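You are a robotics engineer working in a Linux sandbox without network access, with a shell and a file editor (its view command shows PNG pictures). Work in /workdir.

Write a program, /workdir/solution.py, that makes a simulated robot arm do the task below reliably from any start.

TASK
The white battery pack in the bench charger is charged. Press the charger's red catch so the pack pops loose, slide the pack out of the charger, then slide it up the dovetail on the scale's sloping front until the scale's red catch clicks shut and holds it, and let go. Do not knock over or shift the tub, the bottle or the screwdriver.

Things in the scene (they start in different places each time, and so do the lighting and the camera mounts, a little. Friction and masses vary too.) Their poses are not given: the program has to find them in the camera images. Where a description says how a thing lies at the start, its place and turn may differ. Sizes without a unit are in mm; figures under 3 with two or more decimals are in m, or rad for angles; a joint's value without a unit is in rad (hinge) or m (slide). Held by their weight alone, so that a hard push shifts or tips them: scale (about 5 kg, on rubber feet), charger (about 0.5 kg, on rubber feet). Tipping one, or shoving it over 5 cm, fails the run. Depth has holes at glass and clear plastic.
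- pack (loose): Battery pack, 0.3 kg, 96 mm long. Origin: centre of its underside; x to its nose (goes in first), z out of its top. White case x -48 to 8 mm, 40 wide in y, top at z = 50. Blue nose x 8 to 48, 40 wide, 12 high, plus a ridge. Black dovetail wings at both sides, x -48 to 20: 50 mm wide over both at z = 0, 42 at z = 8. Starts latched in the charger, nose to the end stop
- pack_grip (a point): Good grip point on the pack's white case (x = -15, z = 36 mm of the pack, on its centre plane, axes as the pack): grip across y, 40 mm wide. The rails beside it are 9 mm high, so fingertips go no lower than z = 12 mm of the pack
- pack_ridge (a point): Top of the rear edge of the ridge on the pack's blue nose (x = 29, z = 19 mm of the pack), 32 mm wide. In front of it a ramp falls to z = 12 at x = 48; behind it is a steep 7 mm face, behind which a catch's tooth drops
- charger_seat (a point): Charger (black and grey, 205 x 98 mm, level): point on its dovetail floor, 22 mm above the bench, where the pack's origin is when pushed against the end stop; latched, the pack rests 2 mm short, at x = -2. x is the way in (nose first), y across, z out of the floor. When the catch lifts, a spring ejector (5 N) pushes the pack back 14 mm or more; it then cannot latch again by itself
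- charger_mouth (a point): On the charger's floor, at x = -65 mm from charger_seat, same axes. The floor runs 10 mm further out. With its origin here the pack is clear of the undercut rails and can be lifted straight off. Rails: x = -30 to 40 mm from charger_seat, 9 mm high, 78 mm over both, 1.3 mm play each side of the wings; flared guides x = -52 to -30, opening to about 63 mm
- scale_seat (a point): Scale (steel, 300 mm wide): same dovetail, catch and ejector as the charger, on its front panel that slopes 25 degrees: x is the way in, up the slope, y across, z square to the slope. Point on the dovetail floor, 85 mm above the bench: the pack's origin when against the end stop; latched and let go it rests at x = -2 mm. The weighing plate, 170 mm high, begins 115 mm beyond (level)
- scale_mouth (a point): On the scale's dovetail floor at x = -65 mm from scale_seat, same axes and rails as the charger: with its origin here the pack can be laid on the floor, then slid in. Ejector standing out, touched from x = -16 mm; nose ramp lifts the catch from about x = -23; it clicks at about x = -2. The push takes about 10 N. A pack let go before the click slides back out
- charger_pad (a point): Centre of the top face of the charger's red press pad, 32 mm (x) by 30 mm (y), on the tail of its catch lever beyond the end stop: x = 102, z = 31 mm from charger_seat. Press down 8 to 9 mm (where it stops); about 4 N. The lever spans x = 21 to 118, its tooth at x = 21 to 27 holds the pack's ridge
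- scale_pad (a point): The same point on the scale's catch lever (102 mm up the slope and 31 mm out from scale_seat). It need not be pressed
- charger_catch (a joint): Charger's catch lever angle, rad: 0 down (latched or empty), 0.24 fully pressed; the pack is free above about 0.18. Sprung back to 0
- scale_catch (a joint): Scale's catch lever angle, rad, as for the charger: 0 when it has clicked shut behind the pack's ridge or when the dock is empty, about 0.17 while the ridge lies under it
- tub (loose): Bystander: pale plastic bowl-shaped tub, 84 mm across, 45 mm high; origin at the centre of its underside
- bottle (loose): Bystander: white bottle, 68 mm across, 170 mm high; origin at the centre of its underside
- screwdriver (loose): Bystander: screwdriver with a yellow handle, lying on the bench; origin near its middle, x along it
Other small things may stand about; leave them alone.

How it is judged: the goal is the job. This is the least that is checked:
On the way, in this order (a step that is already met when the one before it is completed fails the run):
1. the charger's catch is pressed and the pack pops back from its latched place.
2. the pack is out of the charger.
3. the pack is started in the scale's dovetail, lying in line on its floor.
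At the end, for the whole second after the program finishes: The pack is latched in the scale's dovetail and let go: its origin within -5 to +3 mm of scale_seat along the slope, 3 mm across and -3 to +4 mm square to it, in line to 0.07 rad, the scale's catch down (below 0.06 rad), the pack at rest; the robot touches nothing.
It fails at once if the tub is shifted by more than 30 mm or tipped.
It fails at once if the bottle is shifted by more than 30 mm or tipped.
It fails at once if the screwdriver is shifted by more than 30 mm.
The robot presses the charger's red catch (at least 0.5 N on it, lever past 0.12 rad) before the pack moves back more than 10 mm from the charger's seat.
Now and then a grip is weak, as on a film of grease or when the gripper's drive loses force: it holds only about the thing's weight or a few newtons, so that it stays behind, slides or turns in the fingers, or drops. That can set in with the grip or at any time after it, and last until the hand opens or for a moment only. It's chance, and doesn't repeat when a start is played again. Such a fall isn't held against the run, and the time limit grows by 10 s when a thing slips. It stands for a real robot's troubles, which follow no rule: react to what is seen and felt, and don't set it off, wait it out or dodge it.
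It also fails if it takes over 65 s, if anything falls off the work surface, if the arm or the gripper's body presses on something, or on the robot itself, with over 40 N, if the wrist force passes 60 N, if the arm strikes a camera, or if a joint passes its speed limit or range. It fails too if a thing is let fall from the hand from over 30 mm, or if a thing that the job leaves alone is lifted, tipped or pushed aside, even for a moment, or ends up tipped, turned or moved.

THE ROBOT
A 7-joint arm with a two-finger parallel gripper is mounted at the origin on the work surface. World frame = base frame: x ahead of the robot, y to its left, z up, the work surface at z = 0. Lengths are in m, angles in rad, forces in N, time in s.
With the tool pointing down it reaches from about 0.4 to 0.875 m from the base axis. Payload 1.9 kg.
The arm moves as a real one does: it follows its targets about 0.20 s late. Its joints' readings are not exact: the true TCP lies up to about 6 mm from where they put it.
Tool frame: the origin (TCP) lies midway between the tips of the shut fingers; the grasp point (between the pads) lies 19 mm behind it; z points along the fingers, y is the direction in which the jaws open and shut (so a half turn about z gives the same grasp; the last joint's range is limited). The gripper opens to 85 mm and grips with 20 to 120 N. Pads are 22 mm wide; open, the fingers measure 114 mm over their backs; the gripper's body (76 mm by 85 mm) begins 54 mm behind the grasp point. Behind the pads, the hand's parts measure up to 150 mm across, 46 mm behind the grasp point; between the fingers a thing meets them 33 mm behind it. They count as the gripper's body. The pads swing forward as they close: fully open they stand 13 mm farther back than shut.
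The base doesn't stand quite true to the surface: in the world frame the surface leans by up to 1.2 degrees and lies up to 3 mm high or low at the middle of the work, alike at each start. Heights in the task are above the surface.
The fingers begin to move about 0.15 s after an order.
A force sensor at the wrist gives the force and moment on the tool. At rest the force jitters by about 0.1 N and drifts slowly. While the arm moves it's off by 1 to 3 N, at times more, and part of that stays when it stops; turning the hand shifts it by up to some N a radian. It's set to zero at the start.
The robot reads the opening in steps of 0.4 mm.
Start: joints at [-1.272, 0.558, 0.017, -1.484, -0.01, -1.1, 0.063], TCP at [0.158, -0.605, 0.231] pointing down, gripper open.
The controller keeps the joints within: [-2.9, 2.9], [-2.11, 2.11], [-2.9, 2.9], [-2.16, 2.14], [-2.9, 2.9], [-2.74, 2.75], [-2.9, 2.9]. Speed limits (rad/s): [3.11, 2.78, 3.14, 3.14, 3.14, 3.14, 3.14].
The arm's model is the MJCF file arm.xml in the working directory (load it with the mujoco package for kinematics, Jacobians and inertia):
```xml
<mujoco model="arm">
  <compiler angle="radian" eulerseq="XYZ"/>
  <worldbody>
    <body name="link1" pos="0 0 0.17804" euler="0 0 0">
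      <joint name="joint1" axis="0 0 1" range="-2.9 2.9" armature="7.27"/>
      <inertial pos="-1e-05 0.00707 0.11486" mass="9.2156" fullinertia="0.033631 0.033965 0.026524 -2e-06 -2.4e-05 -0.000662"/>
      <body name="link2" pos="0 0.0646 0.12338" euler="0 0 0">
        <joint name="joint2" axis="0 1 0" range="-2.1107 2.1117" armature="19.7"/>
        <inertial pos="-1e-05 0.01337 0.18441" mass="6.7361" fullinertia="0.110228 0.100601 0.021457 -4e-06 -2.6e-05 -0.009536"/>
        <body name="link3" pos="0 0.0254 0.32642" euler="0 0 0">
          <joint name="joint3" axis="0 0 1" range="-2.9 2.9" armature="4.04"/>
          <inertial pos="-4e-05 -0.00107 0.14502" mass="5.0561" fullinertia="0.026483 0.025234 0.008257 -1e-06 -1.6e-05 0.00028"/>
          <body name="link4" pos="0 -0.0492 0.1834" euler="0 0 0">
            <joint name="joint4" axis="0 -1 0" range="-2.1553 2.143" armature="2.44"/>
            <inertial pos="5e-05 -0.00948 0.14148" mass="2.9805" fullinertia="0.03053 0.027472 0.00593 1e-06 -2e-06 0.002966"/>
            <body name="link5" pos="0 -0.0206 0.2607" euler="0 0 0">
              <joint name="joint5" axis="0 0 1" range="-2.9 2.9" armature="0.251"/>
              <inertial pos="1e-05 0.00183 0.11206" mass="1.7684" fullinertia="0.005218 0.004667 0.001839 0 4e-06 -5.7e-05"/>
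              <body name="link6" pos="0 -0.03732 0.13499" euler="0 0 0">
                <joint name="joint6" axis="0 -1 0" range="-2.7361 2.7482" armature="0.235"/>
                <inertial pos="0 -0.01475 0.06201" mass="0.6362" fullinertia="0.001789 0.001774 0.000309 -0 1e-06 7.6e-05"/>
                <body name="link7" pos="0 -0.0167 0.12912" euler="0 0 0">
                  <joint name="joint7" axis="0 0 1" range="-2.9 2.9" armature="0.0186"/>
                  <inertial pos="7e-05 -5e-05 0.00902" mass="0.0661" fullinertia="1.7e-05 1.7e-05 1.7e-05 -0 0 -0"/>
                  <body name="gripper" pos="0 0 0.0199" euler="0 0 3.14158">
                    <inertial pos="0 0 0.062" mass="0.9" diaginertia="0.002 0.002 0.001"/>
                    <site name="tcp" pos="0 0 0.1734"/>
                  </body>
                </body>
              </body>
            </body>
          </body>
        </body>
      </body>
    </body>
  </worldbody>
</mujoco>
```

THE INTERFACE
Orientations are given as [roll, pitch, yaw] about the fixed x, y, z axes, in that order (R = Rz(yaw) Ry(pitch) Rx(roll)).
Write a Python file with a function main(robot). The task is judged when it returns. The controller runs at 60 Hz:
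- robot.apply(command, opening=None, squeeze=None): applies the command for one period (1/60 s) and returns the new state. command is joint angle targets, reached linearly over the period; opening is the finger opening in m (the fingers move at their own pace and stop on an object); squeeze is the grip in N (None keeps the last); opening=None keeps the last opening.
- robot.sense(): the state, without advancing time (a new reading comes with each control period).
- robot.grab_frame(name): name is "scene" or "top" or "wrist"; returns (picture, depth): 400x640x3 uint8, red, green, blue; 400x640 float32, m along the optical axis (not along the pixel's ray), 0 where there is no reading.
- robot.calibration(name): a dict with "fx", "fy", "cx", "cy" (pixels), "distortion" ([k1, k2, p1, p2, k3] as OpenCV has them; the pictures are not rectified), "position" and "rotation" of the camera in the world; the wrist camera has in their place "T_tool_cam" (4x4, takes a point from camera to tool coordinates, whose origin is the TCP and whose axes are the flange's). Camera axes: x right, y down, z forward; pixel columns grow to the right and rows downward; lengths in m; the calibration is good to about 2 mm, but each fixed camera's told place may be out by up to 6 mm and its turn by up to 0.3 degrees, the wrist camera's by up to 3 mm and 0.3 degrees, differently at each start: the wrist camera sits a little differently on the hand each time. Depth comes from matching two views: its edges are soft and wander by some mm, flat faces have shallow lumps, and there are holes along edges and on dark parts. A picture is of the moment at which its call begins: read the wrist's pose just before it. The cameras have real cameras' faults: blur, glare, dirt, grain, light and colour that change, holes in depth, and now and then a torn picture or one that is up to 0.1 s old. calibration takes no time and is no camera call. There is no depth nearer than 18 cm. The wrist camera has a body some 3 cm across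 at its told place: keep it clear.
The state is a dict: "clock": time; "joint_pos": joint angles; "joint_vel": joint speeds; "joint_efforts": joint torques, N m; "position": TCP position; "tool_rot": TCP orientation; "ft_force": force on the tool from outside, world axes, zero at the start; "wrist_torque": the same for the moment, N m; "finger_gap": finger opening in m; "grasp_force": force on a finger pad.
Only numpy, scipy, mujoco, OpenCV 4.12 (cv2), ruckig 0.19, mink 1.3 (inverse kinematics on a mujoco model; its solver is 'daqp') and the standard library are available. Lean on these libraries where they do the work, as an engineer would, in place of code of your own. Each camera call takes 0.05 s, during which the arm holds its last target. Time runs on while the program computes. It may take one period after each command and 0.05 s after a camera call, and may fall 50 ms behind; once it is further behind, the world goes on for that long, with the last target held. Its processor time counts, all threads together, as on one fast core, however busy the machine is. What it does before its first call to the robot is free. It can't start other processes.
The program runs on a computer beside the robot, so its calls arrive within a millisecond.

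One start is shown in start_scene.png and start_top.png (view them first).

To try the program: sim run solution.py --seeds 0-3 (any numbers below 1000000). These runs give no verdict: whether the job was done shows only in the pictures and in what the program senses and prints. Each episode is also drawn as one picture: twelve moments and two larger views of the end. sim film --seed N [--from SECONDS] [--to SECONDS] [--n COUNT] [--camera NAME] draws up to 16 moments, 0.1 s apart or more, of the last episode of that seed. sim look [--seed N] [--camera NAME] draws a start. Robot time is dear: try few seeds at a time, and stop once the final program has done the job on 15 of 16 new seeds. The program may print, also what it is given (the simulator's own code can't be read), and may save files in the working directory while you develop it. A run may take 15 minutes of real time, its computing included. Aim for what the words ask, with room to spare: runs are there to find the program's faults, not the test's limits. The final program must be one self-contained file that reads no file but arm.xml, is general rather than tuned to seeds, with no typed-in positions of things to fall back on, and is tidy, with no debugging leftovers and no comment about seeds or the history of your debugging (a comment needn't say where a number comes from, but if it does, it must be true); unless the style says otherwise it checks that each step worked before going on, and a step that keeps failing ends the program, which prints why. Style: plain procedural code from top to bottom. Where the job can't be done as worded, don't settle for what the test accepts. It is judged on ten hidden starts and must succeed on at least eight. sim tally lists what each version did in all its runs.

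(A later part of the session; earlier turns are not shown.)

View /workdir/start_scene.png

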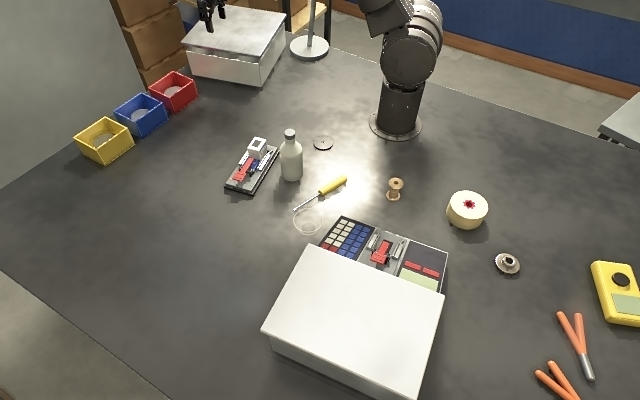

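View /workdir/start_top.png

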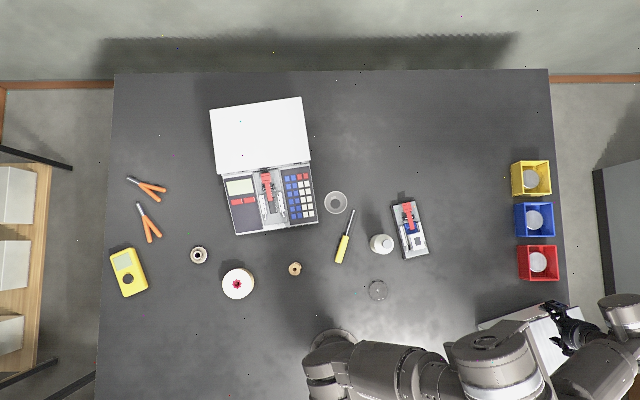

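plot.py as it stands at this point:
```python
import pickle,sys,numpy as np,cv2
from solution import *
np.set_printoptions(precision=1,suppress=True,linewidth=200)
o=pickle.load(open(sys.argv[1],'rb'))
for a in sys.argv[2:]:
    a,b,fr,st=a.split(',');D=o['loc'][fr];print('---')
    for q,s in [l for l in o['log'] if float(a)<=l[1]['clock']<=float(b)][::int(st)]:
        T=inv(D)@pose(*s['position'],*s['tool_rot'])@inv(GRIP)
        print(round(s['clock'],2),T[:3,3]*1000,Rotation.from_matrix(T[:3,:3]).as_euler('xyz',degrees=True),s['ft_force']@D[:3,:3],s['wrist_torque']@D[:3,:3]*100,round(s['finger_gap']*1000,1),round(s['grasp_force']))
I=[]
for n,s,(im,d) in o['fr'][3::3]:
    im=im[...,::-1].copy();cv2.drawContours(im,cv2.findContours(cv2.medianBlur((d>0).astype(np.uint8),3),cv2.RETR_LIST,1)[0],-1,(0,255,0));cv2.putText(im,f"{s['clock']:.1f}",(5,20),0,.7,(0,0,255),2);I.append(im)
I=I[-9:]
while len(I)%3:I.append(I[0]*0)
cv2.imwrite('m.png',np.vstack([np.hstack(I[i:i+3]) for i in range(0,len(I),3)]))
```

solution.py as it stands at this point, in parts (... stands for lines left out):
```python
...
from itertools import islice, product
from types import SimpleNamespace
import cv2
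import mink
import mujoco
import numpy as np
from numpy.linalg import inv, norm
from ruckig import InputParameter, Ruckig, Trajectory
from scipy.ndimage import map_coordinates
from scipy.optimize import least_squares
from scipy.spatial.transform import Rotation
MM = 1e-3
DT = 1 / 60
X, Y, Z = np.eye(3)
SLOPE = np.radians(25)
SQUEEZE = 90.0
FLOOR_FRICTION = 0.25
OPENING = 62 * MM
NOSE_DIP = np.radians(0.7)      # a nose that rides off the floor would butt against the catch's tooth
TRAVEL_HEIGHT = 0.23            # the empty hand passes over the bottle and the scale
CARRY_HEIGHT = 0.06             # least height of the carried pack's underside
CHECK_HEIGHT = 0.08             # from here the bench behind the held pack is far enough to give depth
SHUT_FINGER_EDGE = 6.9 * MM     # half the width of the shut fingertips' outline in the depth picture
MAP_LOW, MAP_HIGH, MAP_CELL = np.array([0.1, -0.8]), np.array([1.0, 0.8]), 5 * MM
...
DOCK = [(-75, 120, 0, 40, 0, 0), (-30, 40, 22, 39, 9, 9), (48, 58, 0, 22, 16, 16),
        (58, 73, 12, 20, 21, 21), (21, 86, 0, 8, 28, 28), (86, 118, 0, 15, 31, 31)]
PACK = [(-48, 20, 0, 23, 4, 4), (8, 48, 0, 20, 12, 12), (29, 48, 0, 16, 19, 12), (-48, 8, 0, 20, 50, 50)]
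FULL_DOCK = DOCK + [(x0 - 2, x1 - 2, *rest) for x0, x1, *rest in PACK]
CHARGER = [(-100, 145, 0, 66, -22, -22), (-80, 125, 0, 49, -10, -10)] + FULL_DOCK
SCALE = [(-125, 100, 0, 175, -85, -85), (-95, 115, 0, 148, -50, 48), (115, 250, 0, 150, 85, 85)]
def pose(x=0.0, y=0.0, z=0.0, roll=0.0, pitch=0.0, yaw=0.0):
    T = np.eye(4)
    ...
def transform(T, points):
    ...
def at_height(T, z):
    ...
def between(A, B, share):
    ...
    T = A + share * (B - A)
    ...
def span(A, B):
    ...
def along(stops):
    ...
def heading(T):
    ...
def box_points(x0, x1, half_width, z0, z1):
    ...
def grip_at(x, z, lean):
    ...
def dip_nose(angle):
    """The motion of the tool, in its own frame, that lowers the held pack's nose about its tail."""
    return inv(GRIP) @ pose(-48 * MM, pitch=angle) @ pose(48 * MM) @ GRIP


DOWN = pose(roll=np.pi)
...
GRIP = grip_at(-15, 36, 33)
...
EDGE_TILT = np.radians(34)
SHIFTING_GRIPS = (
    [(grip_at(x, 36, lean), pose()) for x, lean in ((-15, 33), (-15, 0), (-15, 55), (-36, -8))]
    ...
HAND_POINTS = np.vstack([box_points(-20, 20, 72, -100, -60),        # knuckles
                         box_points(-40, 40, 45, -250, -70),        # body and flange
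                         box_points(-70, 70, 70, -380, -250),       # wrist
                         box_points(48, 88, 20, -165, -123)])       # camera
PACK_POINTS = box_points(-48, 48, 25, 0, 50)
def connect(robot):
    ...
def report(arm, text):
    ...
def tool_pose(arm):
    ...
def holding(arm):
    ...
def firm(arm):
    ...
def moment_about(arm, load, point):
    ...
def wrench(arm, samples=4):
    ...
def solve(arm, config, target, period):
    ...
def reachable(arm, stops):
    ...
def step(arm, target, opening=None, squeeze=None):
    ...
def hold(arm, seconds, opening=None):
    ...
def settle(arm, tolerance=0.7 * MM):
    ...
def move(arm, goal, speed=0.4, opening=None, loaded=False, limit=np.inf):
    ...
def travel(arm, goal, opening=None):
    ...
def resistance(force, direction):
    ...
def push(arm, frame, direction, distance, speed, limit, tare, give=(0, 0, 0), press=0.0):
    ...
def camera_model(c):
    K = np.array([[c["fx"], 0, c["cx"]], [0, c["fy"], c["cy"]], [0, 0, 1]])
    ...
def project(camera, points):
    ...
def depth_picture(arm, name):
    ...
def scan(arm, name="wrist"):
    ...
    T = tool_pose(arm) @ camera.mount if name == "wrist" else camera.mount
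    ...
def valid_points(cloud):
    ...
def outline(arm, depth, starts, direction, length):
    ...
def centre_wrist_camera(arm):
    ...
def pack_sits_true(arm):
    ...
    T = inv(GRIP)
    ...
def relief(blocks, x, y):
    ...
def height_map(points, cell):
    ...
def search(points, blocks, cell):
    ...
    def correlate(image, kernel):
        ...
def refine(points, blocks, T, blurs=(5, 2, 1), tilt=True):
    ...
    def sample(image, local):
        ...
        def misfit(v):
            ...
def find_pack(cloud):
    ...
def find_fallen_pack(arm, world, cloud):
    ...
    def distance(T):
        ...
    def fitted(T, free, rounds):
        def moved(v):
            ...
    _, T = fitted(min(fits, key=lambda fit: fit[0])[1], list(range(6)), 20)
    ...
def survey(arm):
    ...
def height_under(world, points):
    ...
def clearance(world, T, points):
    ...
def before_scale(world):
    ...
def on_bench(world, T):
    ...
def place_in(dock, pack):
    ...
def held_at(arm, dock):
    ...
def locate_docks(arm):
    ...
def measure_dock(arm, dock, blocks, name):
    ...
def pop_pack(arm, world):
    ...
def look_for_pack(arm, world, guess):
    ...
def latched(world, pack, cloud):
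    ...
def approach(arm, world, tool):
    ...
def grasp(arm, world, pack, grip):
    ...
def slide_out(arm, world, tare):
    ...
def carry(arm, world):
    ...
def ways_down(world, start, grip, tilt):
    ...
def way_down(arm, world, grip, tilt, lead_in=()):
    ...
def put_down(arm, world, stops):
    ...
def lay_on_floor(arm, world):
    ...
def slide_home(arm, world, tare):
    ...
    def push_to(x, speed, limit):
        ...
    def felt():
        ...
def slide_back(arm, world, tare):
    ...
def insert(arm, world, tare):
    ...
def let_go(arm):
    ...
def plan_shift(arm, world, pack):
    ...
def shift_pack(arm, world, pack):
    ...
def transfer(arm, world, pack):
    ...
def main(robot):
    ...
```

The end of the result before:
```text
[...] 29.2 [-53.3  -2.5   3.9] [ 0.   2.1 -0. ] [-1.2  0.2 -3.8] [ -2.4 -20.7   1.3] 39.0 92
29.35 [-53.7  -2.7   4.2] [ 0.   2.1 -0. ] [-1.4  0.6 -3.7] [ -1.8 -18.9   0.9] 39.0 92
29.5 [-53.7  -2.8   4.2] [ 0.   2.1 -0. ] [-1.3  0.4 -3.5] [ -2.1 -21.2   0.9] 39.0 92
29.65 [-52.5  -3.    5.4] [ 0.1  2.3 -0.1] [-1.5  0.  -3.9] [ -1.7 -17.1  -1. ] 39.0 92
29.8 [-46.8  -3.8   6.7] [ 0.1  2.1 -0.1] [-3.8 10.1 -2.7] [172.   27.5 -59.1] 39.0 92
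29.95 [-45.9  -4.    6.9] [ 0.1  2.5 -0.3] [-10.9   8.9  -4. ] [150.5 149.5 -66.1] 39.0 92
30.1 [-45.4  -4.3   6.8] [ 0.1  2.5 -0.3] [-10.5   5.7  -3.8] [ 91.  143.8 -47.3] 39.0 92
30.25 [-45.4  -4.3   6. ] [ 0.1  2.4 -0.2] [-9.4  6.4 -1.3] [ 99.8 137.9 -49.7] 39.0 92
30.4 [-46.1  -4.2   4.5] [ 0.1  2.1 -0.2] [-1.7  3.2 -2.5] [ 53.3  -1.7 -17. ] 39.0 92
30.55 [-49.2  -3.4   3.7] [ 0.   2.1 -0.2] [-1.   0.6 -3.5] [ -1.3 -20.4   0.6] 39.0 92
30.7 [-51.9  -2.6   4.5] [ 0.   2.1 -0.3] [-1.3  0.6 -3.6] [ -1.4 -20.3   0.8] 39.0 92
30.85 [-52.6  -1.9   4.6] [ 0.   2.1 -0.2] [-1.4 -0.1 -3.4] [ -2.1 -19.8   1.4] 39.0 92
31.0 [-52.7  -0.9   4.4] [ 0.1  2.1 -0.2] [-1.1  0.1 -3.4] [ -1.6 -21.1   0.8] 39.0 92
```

```bash
cd /workdir && python plot.py d/r_29734.pkl 43.2,45,bench,8 49,51.2,scale,6; python plot.py d/r_29734.pkl 60.5,61.7,bench,20
```

View /workdir/m.png

```text
---
43.2 [ 395.4 -227.4    0. ] [-0.2  0.8 -2.3] [ 0.4  0.4 -0.1] [ -2.3 -35.1  -0.2] 62.2 0
43.33 [ 395.4 -227.4    0. ] [-0.2  0.8 -2.3] [ 0.4  0.5 -0. ] [ -2.7 -35.5  -0.1] 62.2 0
43.47 [ 395.2 -227.4    0.1] [-0.2  0.8 -2.3] [0.2 0.1 0. ] [ -2.4 -35.2  -0.2] 62.2 0
43.6 [ 394.9 -227.3    0.3] [-0.2  0.9 -2.3] [0.5 0.3 0.1] [ -2.8 -35.1   0.8] 62.2 0
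43.73 [ 395.  -227.4    0.7] [-0.2  0.9 -2.3] [ 0.7  0.4 -0.3] [ -1.4 -34.8  -0.4] 62.2 0
43.87 [ 395.2 -227.5    1.3] [-0.2  0.8 -2.3] [ 0.4  0.4 -0.3] [ -2.2 -35.3   1. ] 62.2 0
44.0 [ 395.3 -227.5    1.5] [-0.2  0.8 -2.3] [ 0.4  0.2 -0.2] [ -1.4 -35.3   0.8] 53.8 0
44.13 [ 395.1 -227.5    1.6] [-0.2  0.9 -2.3] [ 1.4 -0.2  3.3] [  1.2 -19.3   4.1] 39.8 23
44.27 [ 395.1 -227.5    1.6] [-0.2  0.9 -2.3] [1.3 0.4 3.3] [ 15.6 -14.2  -5.1] 39.4 45
44.4 [ 395.1 -227.5    1.7] [-0.2  0.9 -2.3] [2.1 0.3 6.3] [14.5 -1.3 -1.1] 39.0 77
44.53 [ 395.  -227.4    1.7] [-0.2  0.9 -2.3] [2.2 0.  6.1] [ 8.1 -6.5  2.1] 39.0 89
44.67 [ 395.  -227.4    1.7] [-0.2  0.9 -2.3] [2.2 0.  5.9] [ 8.8 -5.7  1.7] 39.0 89
44.8 [ 395.3 -227.5    2.4] [-0.2  0.8 -2.3] [ 1.3 -0.  -5. ] [ -4.4 -78.9   0.8] 39.0 91
44.93 [ 394.5 -227.7   10.7] [-0.2  1.  -2.2] [ 0.6  1.5 -4.6] [ -2.5 -76.9  -0.3] 39.0 91
---
49.0 [-92.3   0.2   6. ] [ 0.1  0.9 -0.1] [-1.5  0.8 -3. ] [ -2.7 -20.    0.7] 39.0 91
49.1 [-91.   -0.2   5.8] [ 0.   0.8 -0.1] [-1.1  0.4 -3.5] [ -2.7 -20.2  -0.3] 39.0 91
49.2 [-90.6  -0.4   5.8] [ 0.   0.7 -0.1] [-1.5  0.3 -3.3] [ -2.  -18.5   0.6] 39.0 91
49.3 [-90.3  -0.5   5.8] [-0.   0.7 -0.1] [-1.6  0.5 -3.6] [ -1.7 -17.5  -0.1] 39.0 91
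49.4 [-90.3  -0.5   5.4] [-0.   0.7 -0.1] [-1.3  0.6 -3.8] [ -1.1 -19.3  -0.5] 39.0 91
49.5 [-90.3  -0.6   4.5] [-0.   0.7 -0.1] [-1.2  0.7 -3.7] [ -1.2 -19.9   0.4] 39.0 91
49.6 [-90.4  -0.7   3.9] [-0.   0.7 -0.1] [-1.4  0.5 -3.6] [ -1.6 -18.2   0.2] 39.0 91
49.7 [-90.4  -0.8   3.3] [-0.   0.7 -0.1] [-1.6  0.6 -3.9] [ -1.8 -18.4   0.2] 39.0 91
49.8 [-90.4  -0.9   2.8] [-0.   0.7 -0.1] [-1.2  0.3 -3.4] [ -1.7 -18.4   0.4] 39.0 91
49.9 [-90.3  -0.7   2.2] [-0.   0.7 -0.1] [-1.4  0.8 -3.7] [ -0.  -19.1  -0.1] 39.0 91
50.0 [-90.   -0.1   1.5] [ 0.   0.7 -0. ] [-1.7  0.5 -3.5] [ -1.3 -18.8  -1.2] 39.0 91
50.1 [-89.9   0.1   0.8] [ 0.   0.7 -0. ] [-1.6  0.4 -3.5] [ -1.1 -19.   -0.3] 39.0 91
50.2 [-89.9   0.3   0.2] [0.  0.7 0. ] [-1.7  0.4 -3.5] [ -1.7 -18.6   0.2] 39.0 91
50.3 [-89.9   0.3  -0.4] [0.  0.7 0. ] [-1.4  0.3 -3.6] [ -1.4 -19.3  -0.2] 39.0 91
50.4 [-90.    0.3  -0.9] [0.  0.7 0. ] [-1.7  1.  -1.2] [ 2.7 -6.9 -1.9] 39.0 91
50.5 [-90.2   0.3  -1.3] [0.  0.7 0. ] [-1.9  0.7  1.5] [-0.1 22.4 -5.5] 39.0 91
50.6 [-90.4   0.3  -1.8] [ 0.   0.8 -0. ] [-2.6  0.6  2.5] [-7.2 38.4 -3.7] 39.0 92
50.7 [-90.2   0.2  -2.5] [ 0.   0.7 -0. ] [-2.4  0.4  2.9] [-9.7 42.  -2.2] 39.0 92
50.8 [-90.1   0.2  -3.2] [ 0.   0.7 -0. ] [-2.5  0.5  3. ] [-10.   45.1  -1.9] 39.0 93
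50.9 [-90.1   0.2  -3.9] [ 0.   0.7 -0. ] [-2.6  0.2  3.3] [-9.3 47.9 -1. ] 39.0 94
51.0 [-90.1   0.2  -4.5] [ 0.   0.7 -0. ] [-3.2  0.1  3.8] [-11.5  60.4  -0.3] 39.0 94
51.1 [-90.3   0.3  -5. ] [ 0.   0.8 -0. ] [-3.2 -0.2  3.9] [-21.   59.8   3.8] 39.0 95
51.2 [-90.3   0.3  -5.1] [ 0.   0.7 -0. ] [-3.5  0.3  4.5] [-9.1 74.3 -0.2] 39.0 95
---
60.5 [ 397.1 -226.8   -0.3] [ 0.2  1.1 -1.8] [ 0.5  0.3 -0.2] [ -3.8 -35.9  -0.2] 62.2 0
60.83 [ 396.5 -226.8    0.2] [ 0.2  1.2 -1.9] [ 0.7  0.3 -0.2] [ -2.1 -35.8   0.7] 62.2 0
61.17 [ 396.9 -227.1    1.2] [ 0.2  1.1 -1.8] [ 1.7 -0.8  2.5] [-74.9 -27.5  39.6] 41.3 3
61.5 [ 396.6 -227.5    1.5] [ 0.1  1.2 -1.9] [1.6 0.8 4.7] [  9.1 -13.7  -3.3] 39.0 81
```

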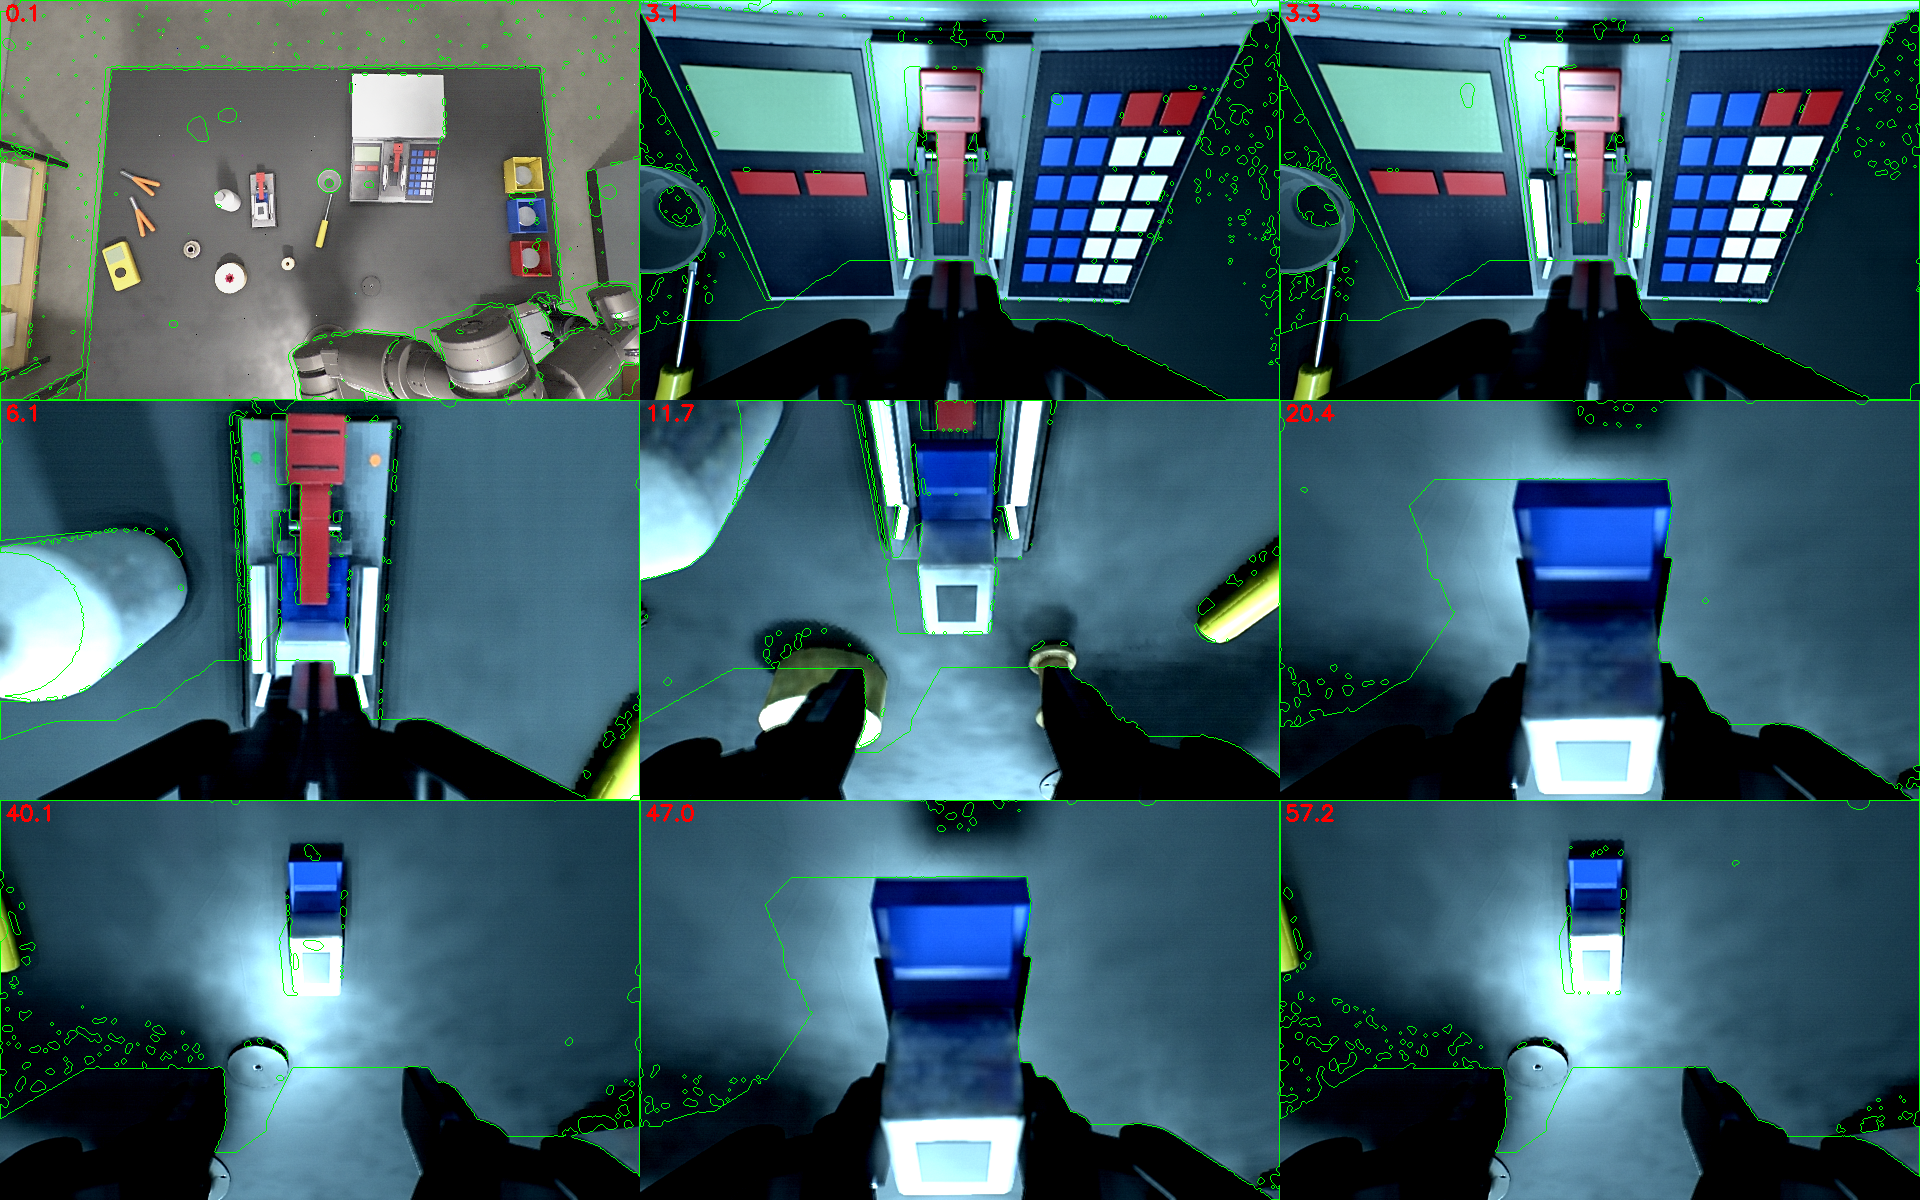

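```bash
cd /workdir && python - <<'E'
s=open('solution.py').read()
a='''lowers the held pack's nose about its tail."""
    return inv(GRIP) @ pose(-48 * MM, pitch=angle) @ pose(48 * MM) @ GRIP'''
assert a in s
s=s.replace(a,'''lowers the held pack's nose about a point near its tail."""
    return inv(GRIP) @ pose(-35 * MM, pitch=angle) @ pose(35 * MM) @ GRIP''')
open('solution.py','w').write(s)
E
cat > t7.py <<'E'
import pickle,numpy as np,time
from solution import *
import solution as S
o=pickle.load(open('d/r_28207.pkl','rb'))
class Rb:
    def sense(s): return o['log'][0][1]
    def calibration(s,n): return o['cal'][n]
arm=connect(Rb());q0=arm.config.q.copy();T0=arm.target
def go(stops):
    for T in along([arm.target]+stops):
        for _ in range(4): solve(arm,arm.config,T,.1)
    arm.target=stops[-1];return norm(arm.reach.compute_error(arm.config))
def view(place):
    v=place@pose(0,0,.03,pitch=SLOPE)@DOWN@pose(-.04);return v@pose(z=(TRAVEL_HEIGHT-v[2,3])/v[2,2])
for x in (.52,.56,.6,.64,.68):
  row=''
  for y in (-.4,-.3,-.2,.2,.3,.4):
    for yaw in (-.25,0,.25):
      sc=pose(x,y,.085,yaw=yaw)@pose(pitch=-SLOPE);arm.config.update(q0);arm.target=T0
      e=go([at_height(pose(.5,0,0)@DOWN,.23),at_height(sc@GRIP,.23),sc@GRIP])
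      a=reachable(arm,[at_height(arm.target,.23),view(sc)])
      go([at_height(arm.target,.23),view(sc)])
      b=reachable(arm,[at_height(arm.target,.23),view(pose(x,y,0,yaw=yaw)@pose(-.17))])
      row+=('E' if e>.002 else '')+'.x'[not a]+'.x'[not b]+' '
    row+='| '
  print(x,row)
E
python t7.py; python -m pyflakes solution.py 2>&1 | head; awk 'length>120' solution.py
```

```text
0.52 .. .. .. | .. .. .. | .. .. .. | .. .. .. | .. .. .. | .. .. .. | 
0.56 .. .. .. | .. .. .. | .. .. .. | .. .. .. | .. .. .. | .. .. .. | 
0.6 .. .. .. | .. .. .. | .. .. .. | .. .. .. | .. .. .. | .. .. .. | 
0.64 .. .. .. | .. .. .. | .. .. .. | .. .. .. | .. .. .. | .. .. .. | 
0.68 .. .. .. | .. .. .. | .. .. .. | .. .. .. | .. .. .. | .. .. .. |
```

```bash
cd /workdir && sim run solution.py --seeds 200-207 2>&1 | grep -v "measured,\|popped loose\|drawn"; sim tally | tail -1
```

```text
seed 200: ran (36.21 s, 2.38 s of it while the program computed)
  peaks (forces smoothed over 0.04 s; joint_speed as a share of its limit): {'wrist_N': 15.27, 'joint_speed': 0.41}
  printed:
     18.2 s  carrying it 60 mm above the bench
     26.2 s  the scale's floor met -0.9 mm from where it was seen
     32.4 s  the end stop met +0.1 mm from where it was seen
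     34.7 s  done: the pack is latched in the scale
seed 201: ran (36.76 s, 3.31 s of it while the program computed)
  peaks (forces smoothed over 0.04 s; joint_speed as a share of its limit): {'wrist_N': 16.9, 'joint_speed': 0.42}
  printed:
     19.3 s  carrying it 60 mm above the bench
     26.8 s  the scale's floor met -1.2 mm from where it was seen
     33.0 s  the end stop met -0.0 mm from where it was seen
     35.3 s  done: the pack is latched in the scale
seed 202: ran (37.2 s, 3.62 s of it while the program computed)
  peaks (forces smoothed over 0.04 s; joint_speed as a share of its limit): {'wrist_N': 15.46, 'joint_speed': 0.43}
  printed:
     19.4 s  carrying it 60 mm above the bench
     27.2 s  the scale's floor met -2.0 mm from where it was seen
     33.4 s  the end stop met +0.5 mm from where it was seen
     35.7 s  done: the pack is latched in the scale
seed 203: ran (36.83 s, 3.34 s of it while the program computed)
  peaks (forces smoothed over 0.04 s; joint_speed as a share of its limit): {'wrist_N': 17.94, 'joint_speed': 0.4}
  printed:
     19.1 s  carrying it 89 mm above the bench
     26.7 s  the scale's floor met -1.1 mm from where it was seen
     33.0 s  the end stop met +0.4 mm from where it was seen
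     35.3 s  done: the pack is latched in the scale
seed 204: ran (40.44 s, 0.68 s of it while the program computed)
  peaks (forces smoothed over 0.04 s; joint_speed as a share of its limit): {'wrist_N': 17.25, 'joint_speed': 0.42}
  printed:
     14.9 s  the pack did not come with the hand
     22.8 s  carrying it 67 mm above the bench
     30.5 s  the scale's floor met -1.7 mm from where it was seen
     36.6 s  the end stop met -0.3 mm from where it was seen
     38.9 s  done: the pack is latched in the scale
seed 205: ran (35.49 s, 1.72 s of it while the program computed)
  peaks (forces smoothed over 0.04 s; joint_speed as a share of its limit): {'wrist_N': 17.47, 'joint_speed': 0.37}
  printed:
     18.1 s  carrying it 90 mm above the bench
     25.5 s  the scale's floor met +0.1 mm from where it was seen
     31.8 s  the end stop met +0.7 mm from where it was seen
     34.0 s  done: the pack is latched in the scale
seed 206: ran (35.83 s, 2.44 s of it while the program computed)
  peaks (forces smoothed over 0.04 s; joint_speed as a share of its limit): {'wrist_N': 16.36, 'joint_speed': 0.43}
  printed:
     18.4 s  carrying it 60 mm above the bench
     25.8 s  the scale's floor met -0.8 mm from where it was seen
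     32.0 s  the end stop met +0.4 mm from where it was seen
     34.3 s  done: the pack is latched in the scale
seed 207: ran (37.63 s, 2.62 s of it while the program computed)
  peaks (forces smoothed over 0.04 s; joint_speed as a share of its limit): {'wrist_N': 32.94, 'joint_speed': 0.39}
  printed:
     18.6 s  carrying it 88 mm above the bench
     25.9 s  the scale's floor met +0.4 mm from where it was seen
     28.4 s  blocked at -47 mm, on the left
     33.8 s  the end stop met +0.7 mm from where it was seen
     36.1 s  done: the pack is latched in the scale
8 run
version 26, solution.py as it stands: 8 runs, on seeds 200-207; peak wrist force 33 N, highest fall 0 mm, largest shift of a thing to be left alone 0 mm
```

```bash
cd /workdir && sim run solution.py --seeds 208-215 2>&1 | grep -v "measured,\|popped loose"; sim tally | tail -1
```

```text
seed 208: ran (35.59 s, 1.91 s of it while the program computed)
  peaks (forces smoothed over 0.04 s; joint_speed as a share of its limit): {'wrist_N': 16.36, 'joint_speed': 0.43}
  printed:
     18.2 s  carrying it 60 mm above the bench
     25.6 s  the scale's floor met +0.1 mm from where it was seen
     31.8 s  the end stop met +0.4 mm from where it was seen
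     34.1 s  done: the pack is latched in the scale
seed 209: ran (37.83 s, 1.18 s of it while the program computed)
  peaks (forces smoothed over 0.04 s; joint_speed as a share of its limit): {'wrist_N': 17.59, 'joint_speed': 0.4}
  printed:
     18.3 s  carrying it 90 mm above the bench
     27.9 s  the scale's floor met -0.4 mm from where it was seen
     34.0 s  the end stop met +0.4 mm from where it was seen
     36.3 s  done: the pack is latched in the scale
seed 210: ran (56.24 s, 1.54 s of it while the program computed)
  peaks (forces smoothed over 0.04 s; joint_speed as a share of its limit): {'wrist_N': 17.38, 'joint_speed': 0.4}
  printed:
     18.3 s  carrying it 93 mm above the bench
     28.3 s  putting the pack down to grip it afresh
     40.1 s  carrying it 92 mm above the bench
     46.3 s  the scale's floor met -1.2 mm from where it was seen
     52.5 s  the end stop met -0.0 mm from where it was seen
     54.7 s  done: the pack is latched in the scale
seed 211: ran (61.49 s, 2.11 s of it while the program computed)
  peaks (forces smoothed over 0.04 s; joint_speed as a share of its limit): {'wrist_N': 15.22, 'joint_speed': 0.41}
  printed:
     18.2 s  carrying it 70 mm above the bench
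     27.4 s  putting the pack down to grip it afresh
     38.1 s  carrying it 60 mm above the bench
     38.9 s  the pack was lost on the way
     45.5 s  carrying it 60 mm above the bench
     51.5 s  the scale's floor met -1.9 mm from where it was seen
     57.7 s  the end stop met -0.9 mm from where it was seen
     60.0 s  done: the pack is latched in the scale
seed 212: ran (38.11 s, 1.52 s of it while the program computed)
  peaks (forces smoothed over 0.04 s; joint_speed as a share of its limit): {'wrist_N': 16.96, 'joint_speed': 0.39}
  printed:
     18.1 s  carrying it 89 mm above the bench
     28.0 s  the scale's floor met -2.5 mm from where it was seen
     34.3 s  the end stop met +1.2 mm from where it was seen
     36.6 s  done: the pack is latched in the scale
seed 213: ran (34.88 s, 1.39 s of it while the program computed)
  peaks (forces smoothed over 0.04 s; joint_speed as a share of its limit): {'wrist_N': 17.06, 'joint_speed': 0.42}
  printed:
     17.4 s  carrying it 60 mm above the bench
     24.9 s  the scale's floor met -0.9 mm from where it was seen
     31.2 s  the end stop met +1.0 mm from where it was seen
     33.4 s  done: the pack is latched in the scale
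seed 214: ran (40.73 s, 1.46 s of it while the program computed)
  peaks (forces smoothed over 0.04 s; joint_speed as a share of its limit): {'wrist_N': 18.48, 'joint_speed': 0.44}
  printed:
     15.4 s  the pack did not come with the hand
     23.2 s  carrying it 72 mm above the bench
     30.9 s  the scale's floor met -0.7 mm from where it was seen
     37.0 s  the end stop met -0.7 mm from where it was seen
     39.2 s  done: the pack is latched in the scale
seed 215: ran (34.68 s, 1.12 s of it while the program computed)
  peaks (forces smoothed over 0.04 s; joint_speed as a share of its limit): {'wrist_N': 16.16, 'joint_speed': 0.41}
  printed:
     17.0 s  carrying it 70 mm above the bench
     24.6 s  the scale's floor met -1.1 mm from where it was seen
     30.8 s  the end stop met +0.7 mm from where it was seen
     33.2 s  done: the pack is latched in the scale
seed 208 drawn, picture: /workdir/pics/film_90_208.png
seed 209 drawn, picture: /workdir/pics/film_90_209.png
seed 210 drawn, picture: /workdir/pics/film_90_210.png
seed 211 drawn, picture: /workdir/pics/film_90_211.png
seed 212 drawn, picture: /workdir/pics/film_90_212.png
seed 213 drawn, picture: /workdir/pics/film_90_213.png
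seed 214 drawn, picture: /workdir/pics/film_90_214.png
seed 215 drawn, picture: /workdir/pics/film_90_215.png
8 run
version 26, solution.py as it stands: 16 runs, on seeds 200-215; peak wrist force 33 N, highest fall 18 mm, largest shift of a thing to be left alone 0 mm
```

```bash
cd /workdir && python - <<'E'
import cv2,glob,numpy as np
t=[]
for s in range(200,216):
    im=cv2.imread(sorted(glob.glob(f'pics/film_*_{s}.png'))[-1])[675:1000,130:470].copy()
    cv2.putText(im,str(s),(5,315),0,.8,(0,255,255),2);t.append(im)
cv2.imwrite('m.png',np.vstack([np.hstack(t[i:i+4]) for i in range(0,16,4)]))
E
sim film --seed 211 --from 26 --to 41 --n 16 --camera wrist; grep -n -i "seed\|debug" solution.py; grep -n "^import\|^from\|open(" solution.py
```

View /workdir/m.png

View /workdir/pics/part_8_211.png

```text
picture: /workdir/pics/part_8_211.png
7:from itertools import islice, product
8:from types import SimpleNamespace
10:import cv2
11:import mink
12:import mujoco
13:import numpy as np
14:from numpy.linalg import inv, norm
15:from ruckig import InputParameter, Ruckig, Trajectory
16:from scipy.ndimage import map_coordinates
17:from scipy.optimize import least_squares
18:from scipy.spatial.transform import Rotation
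```

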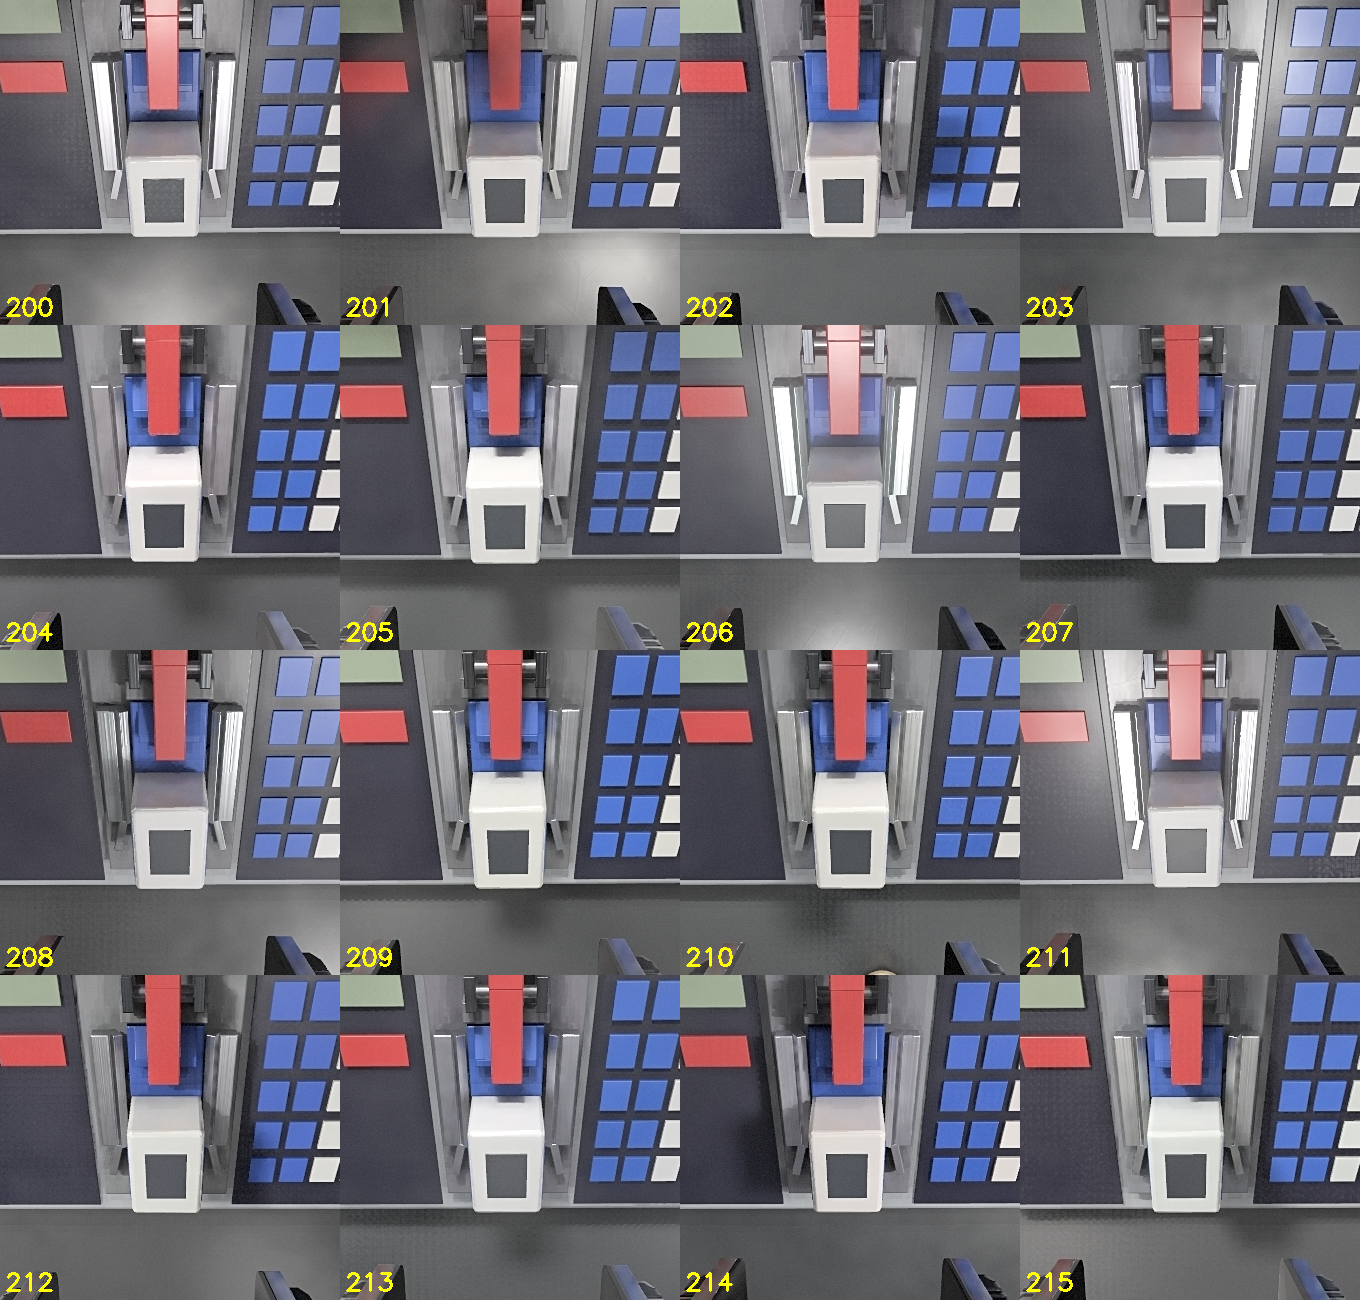

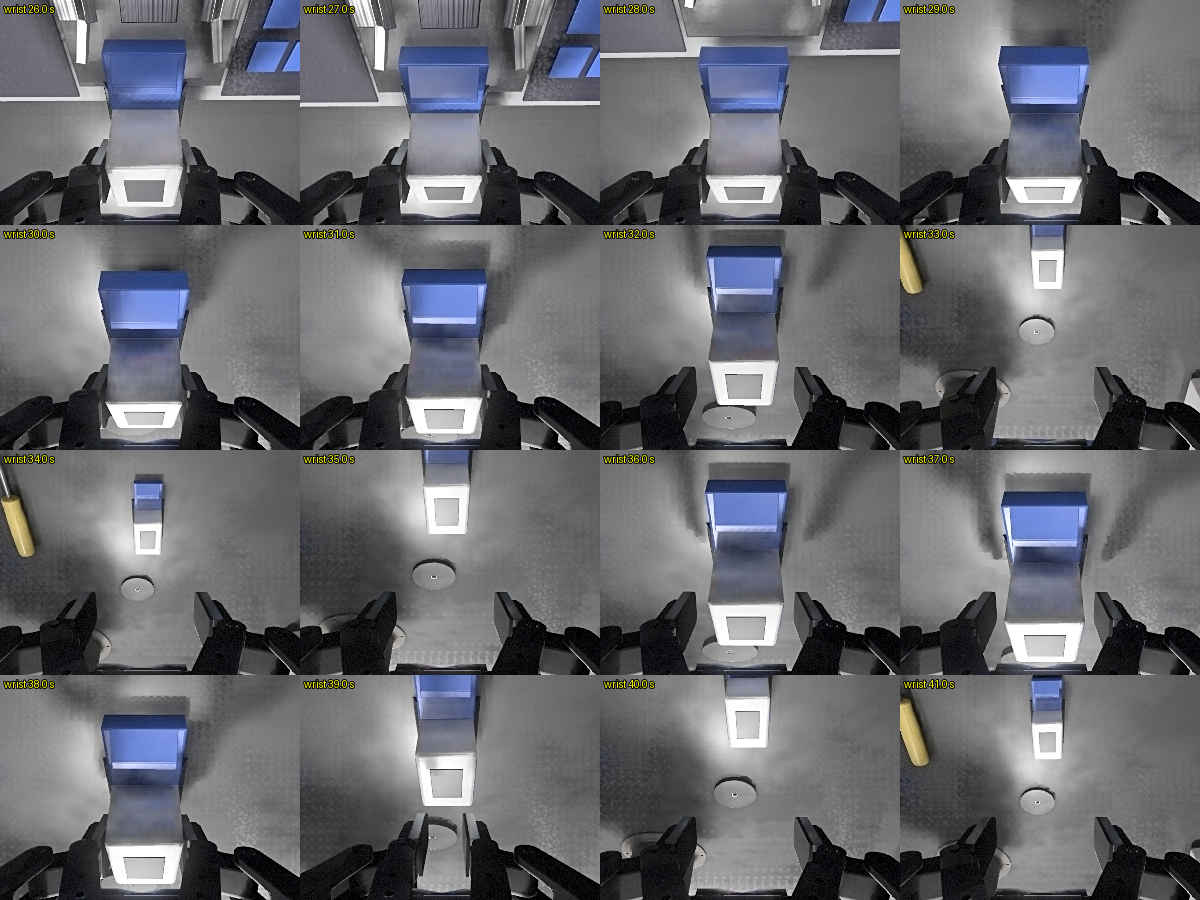

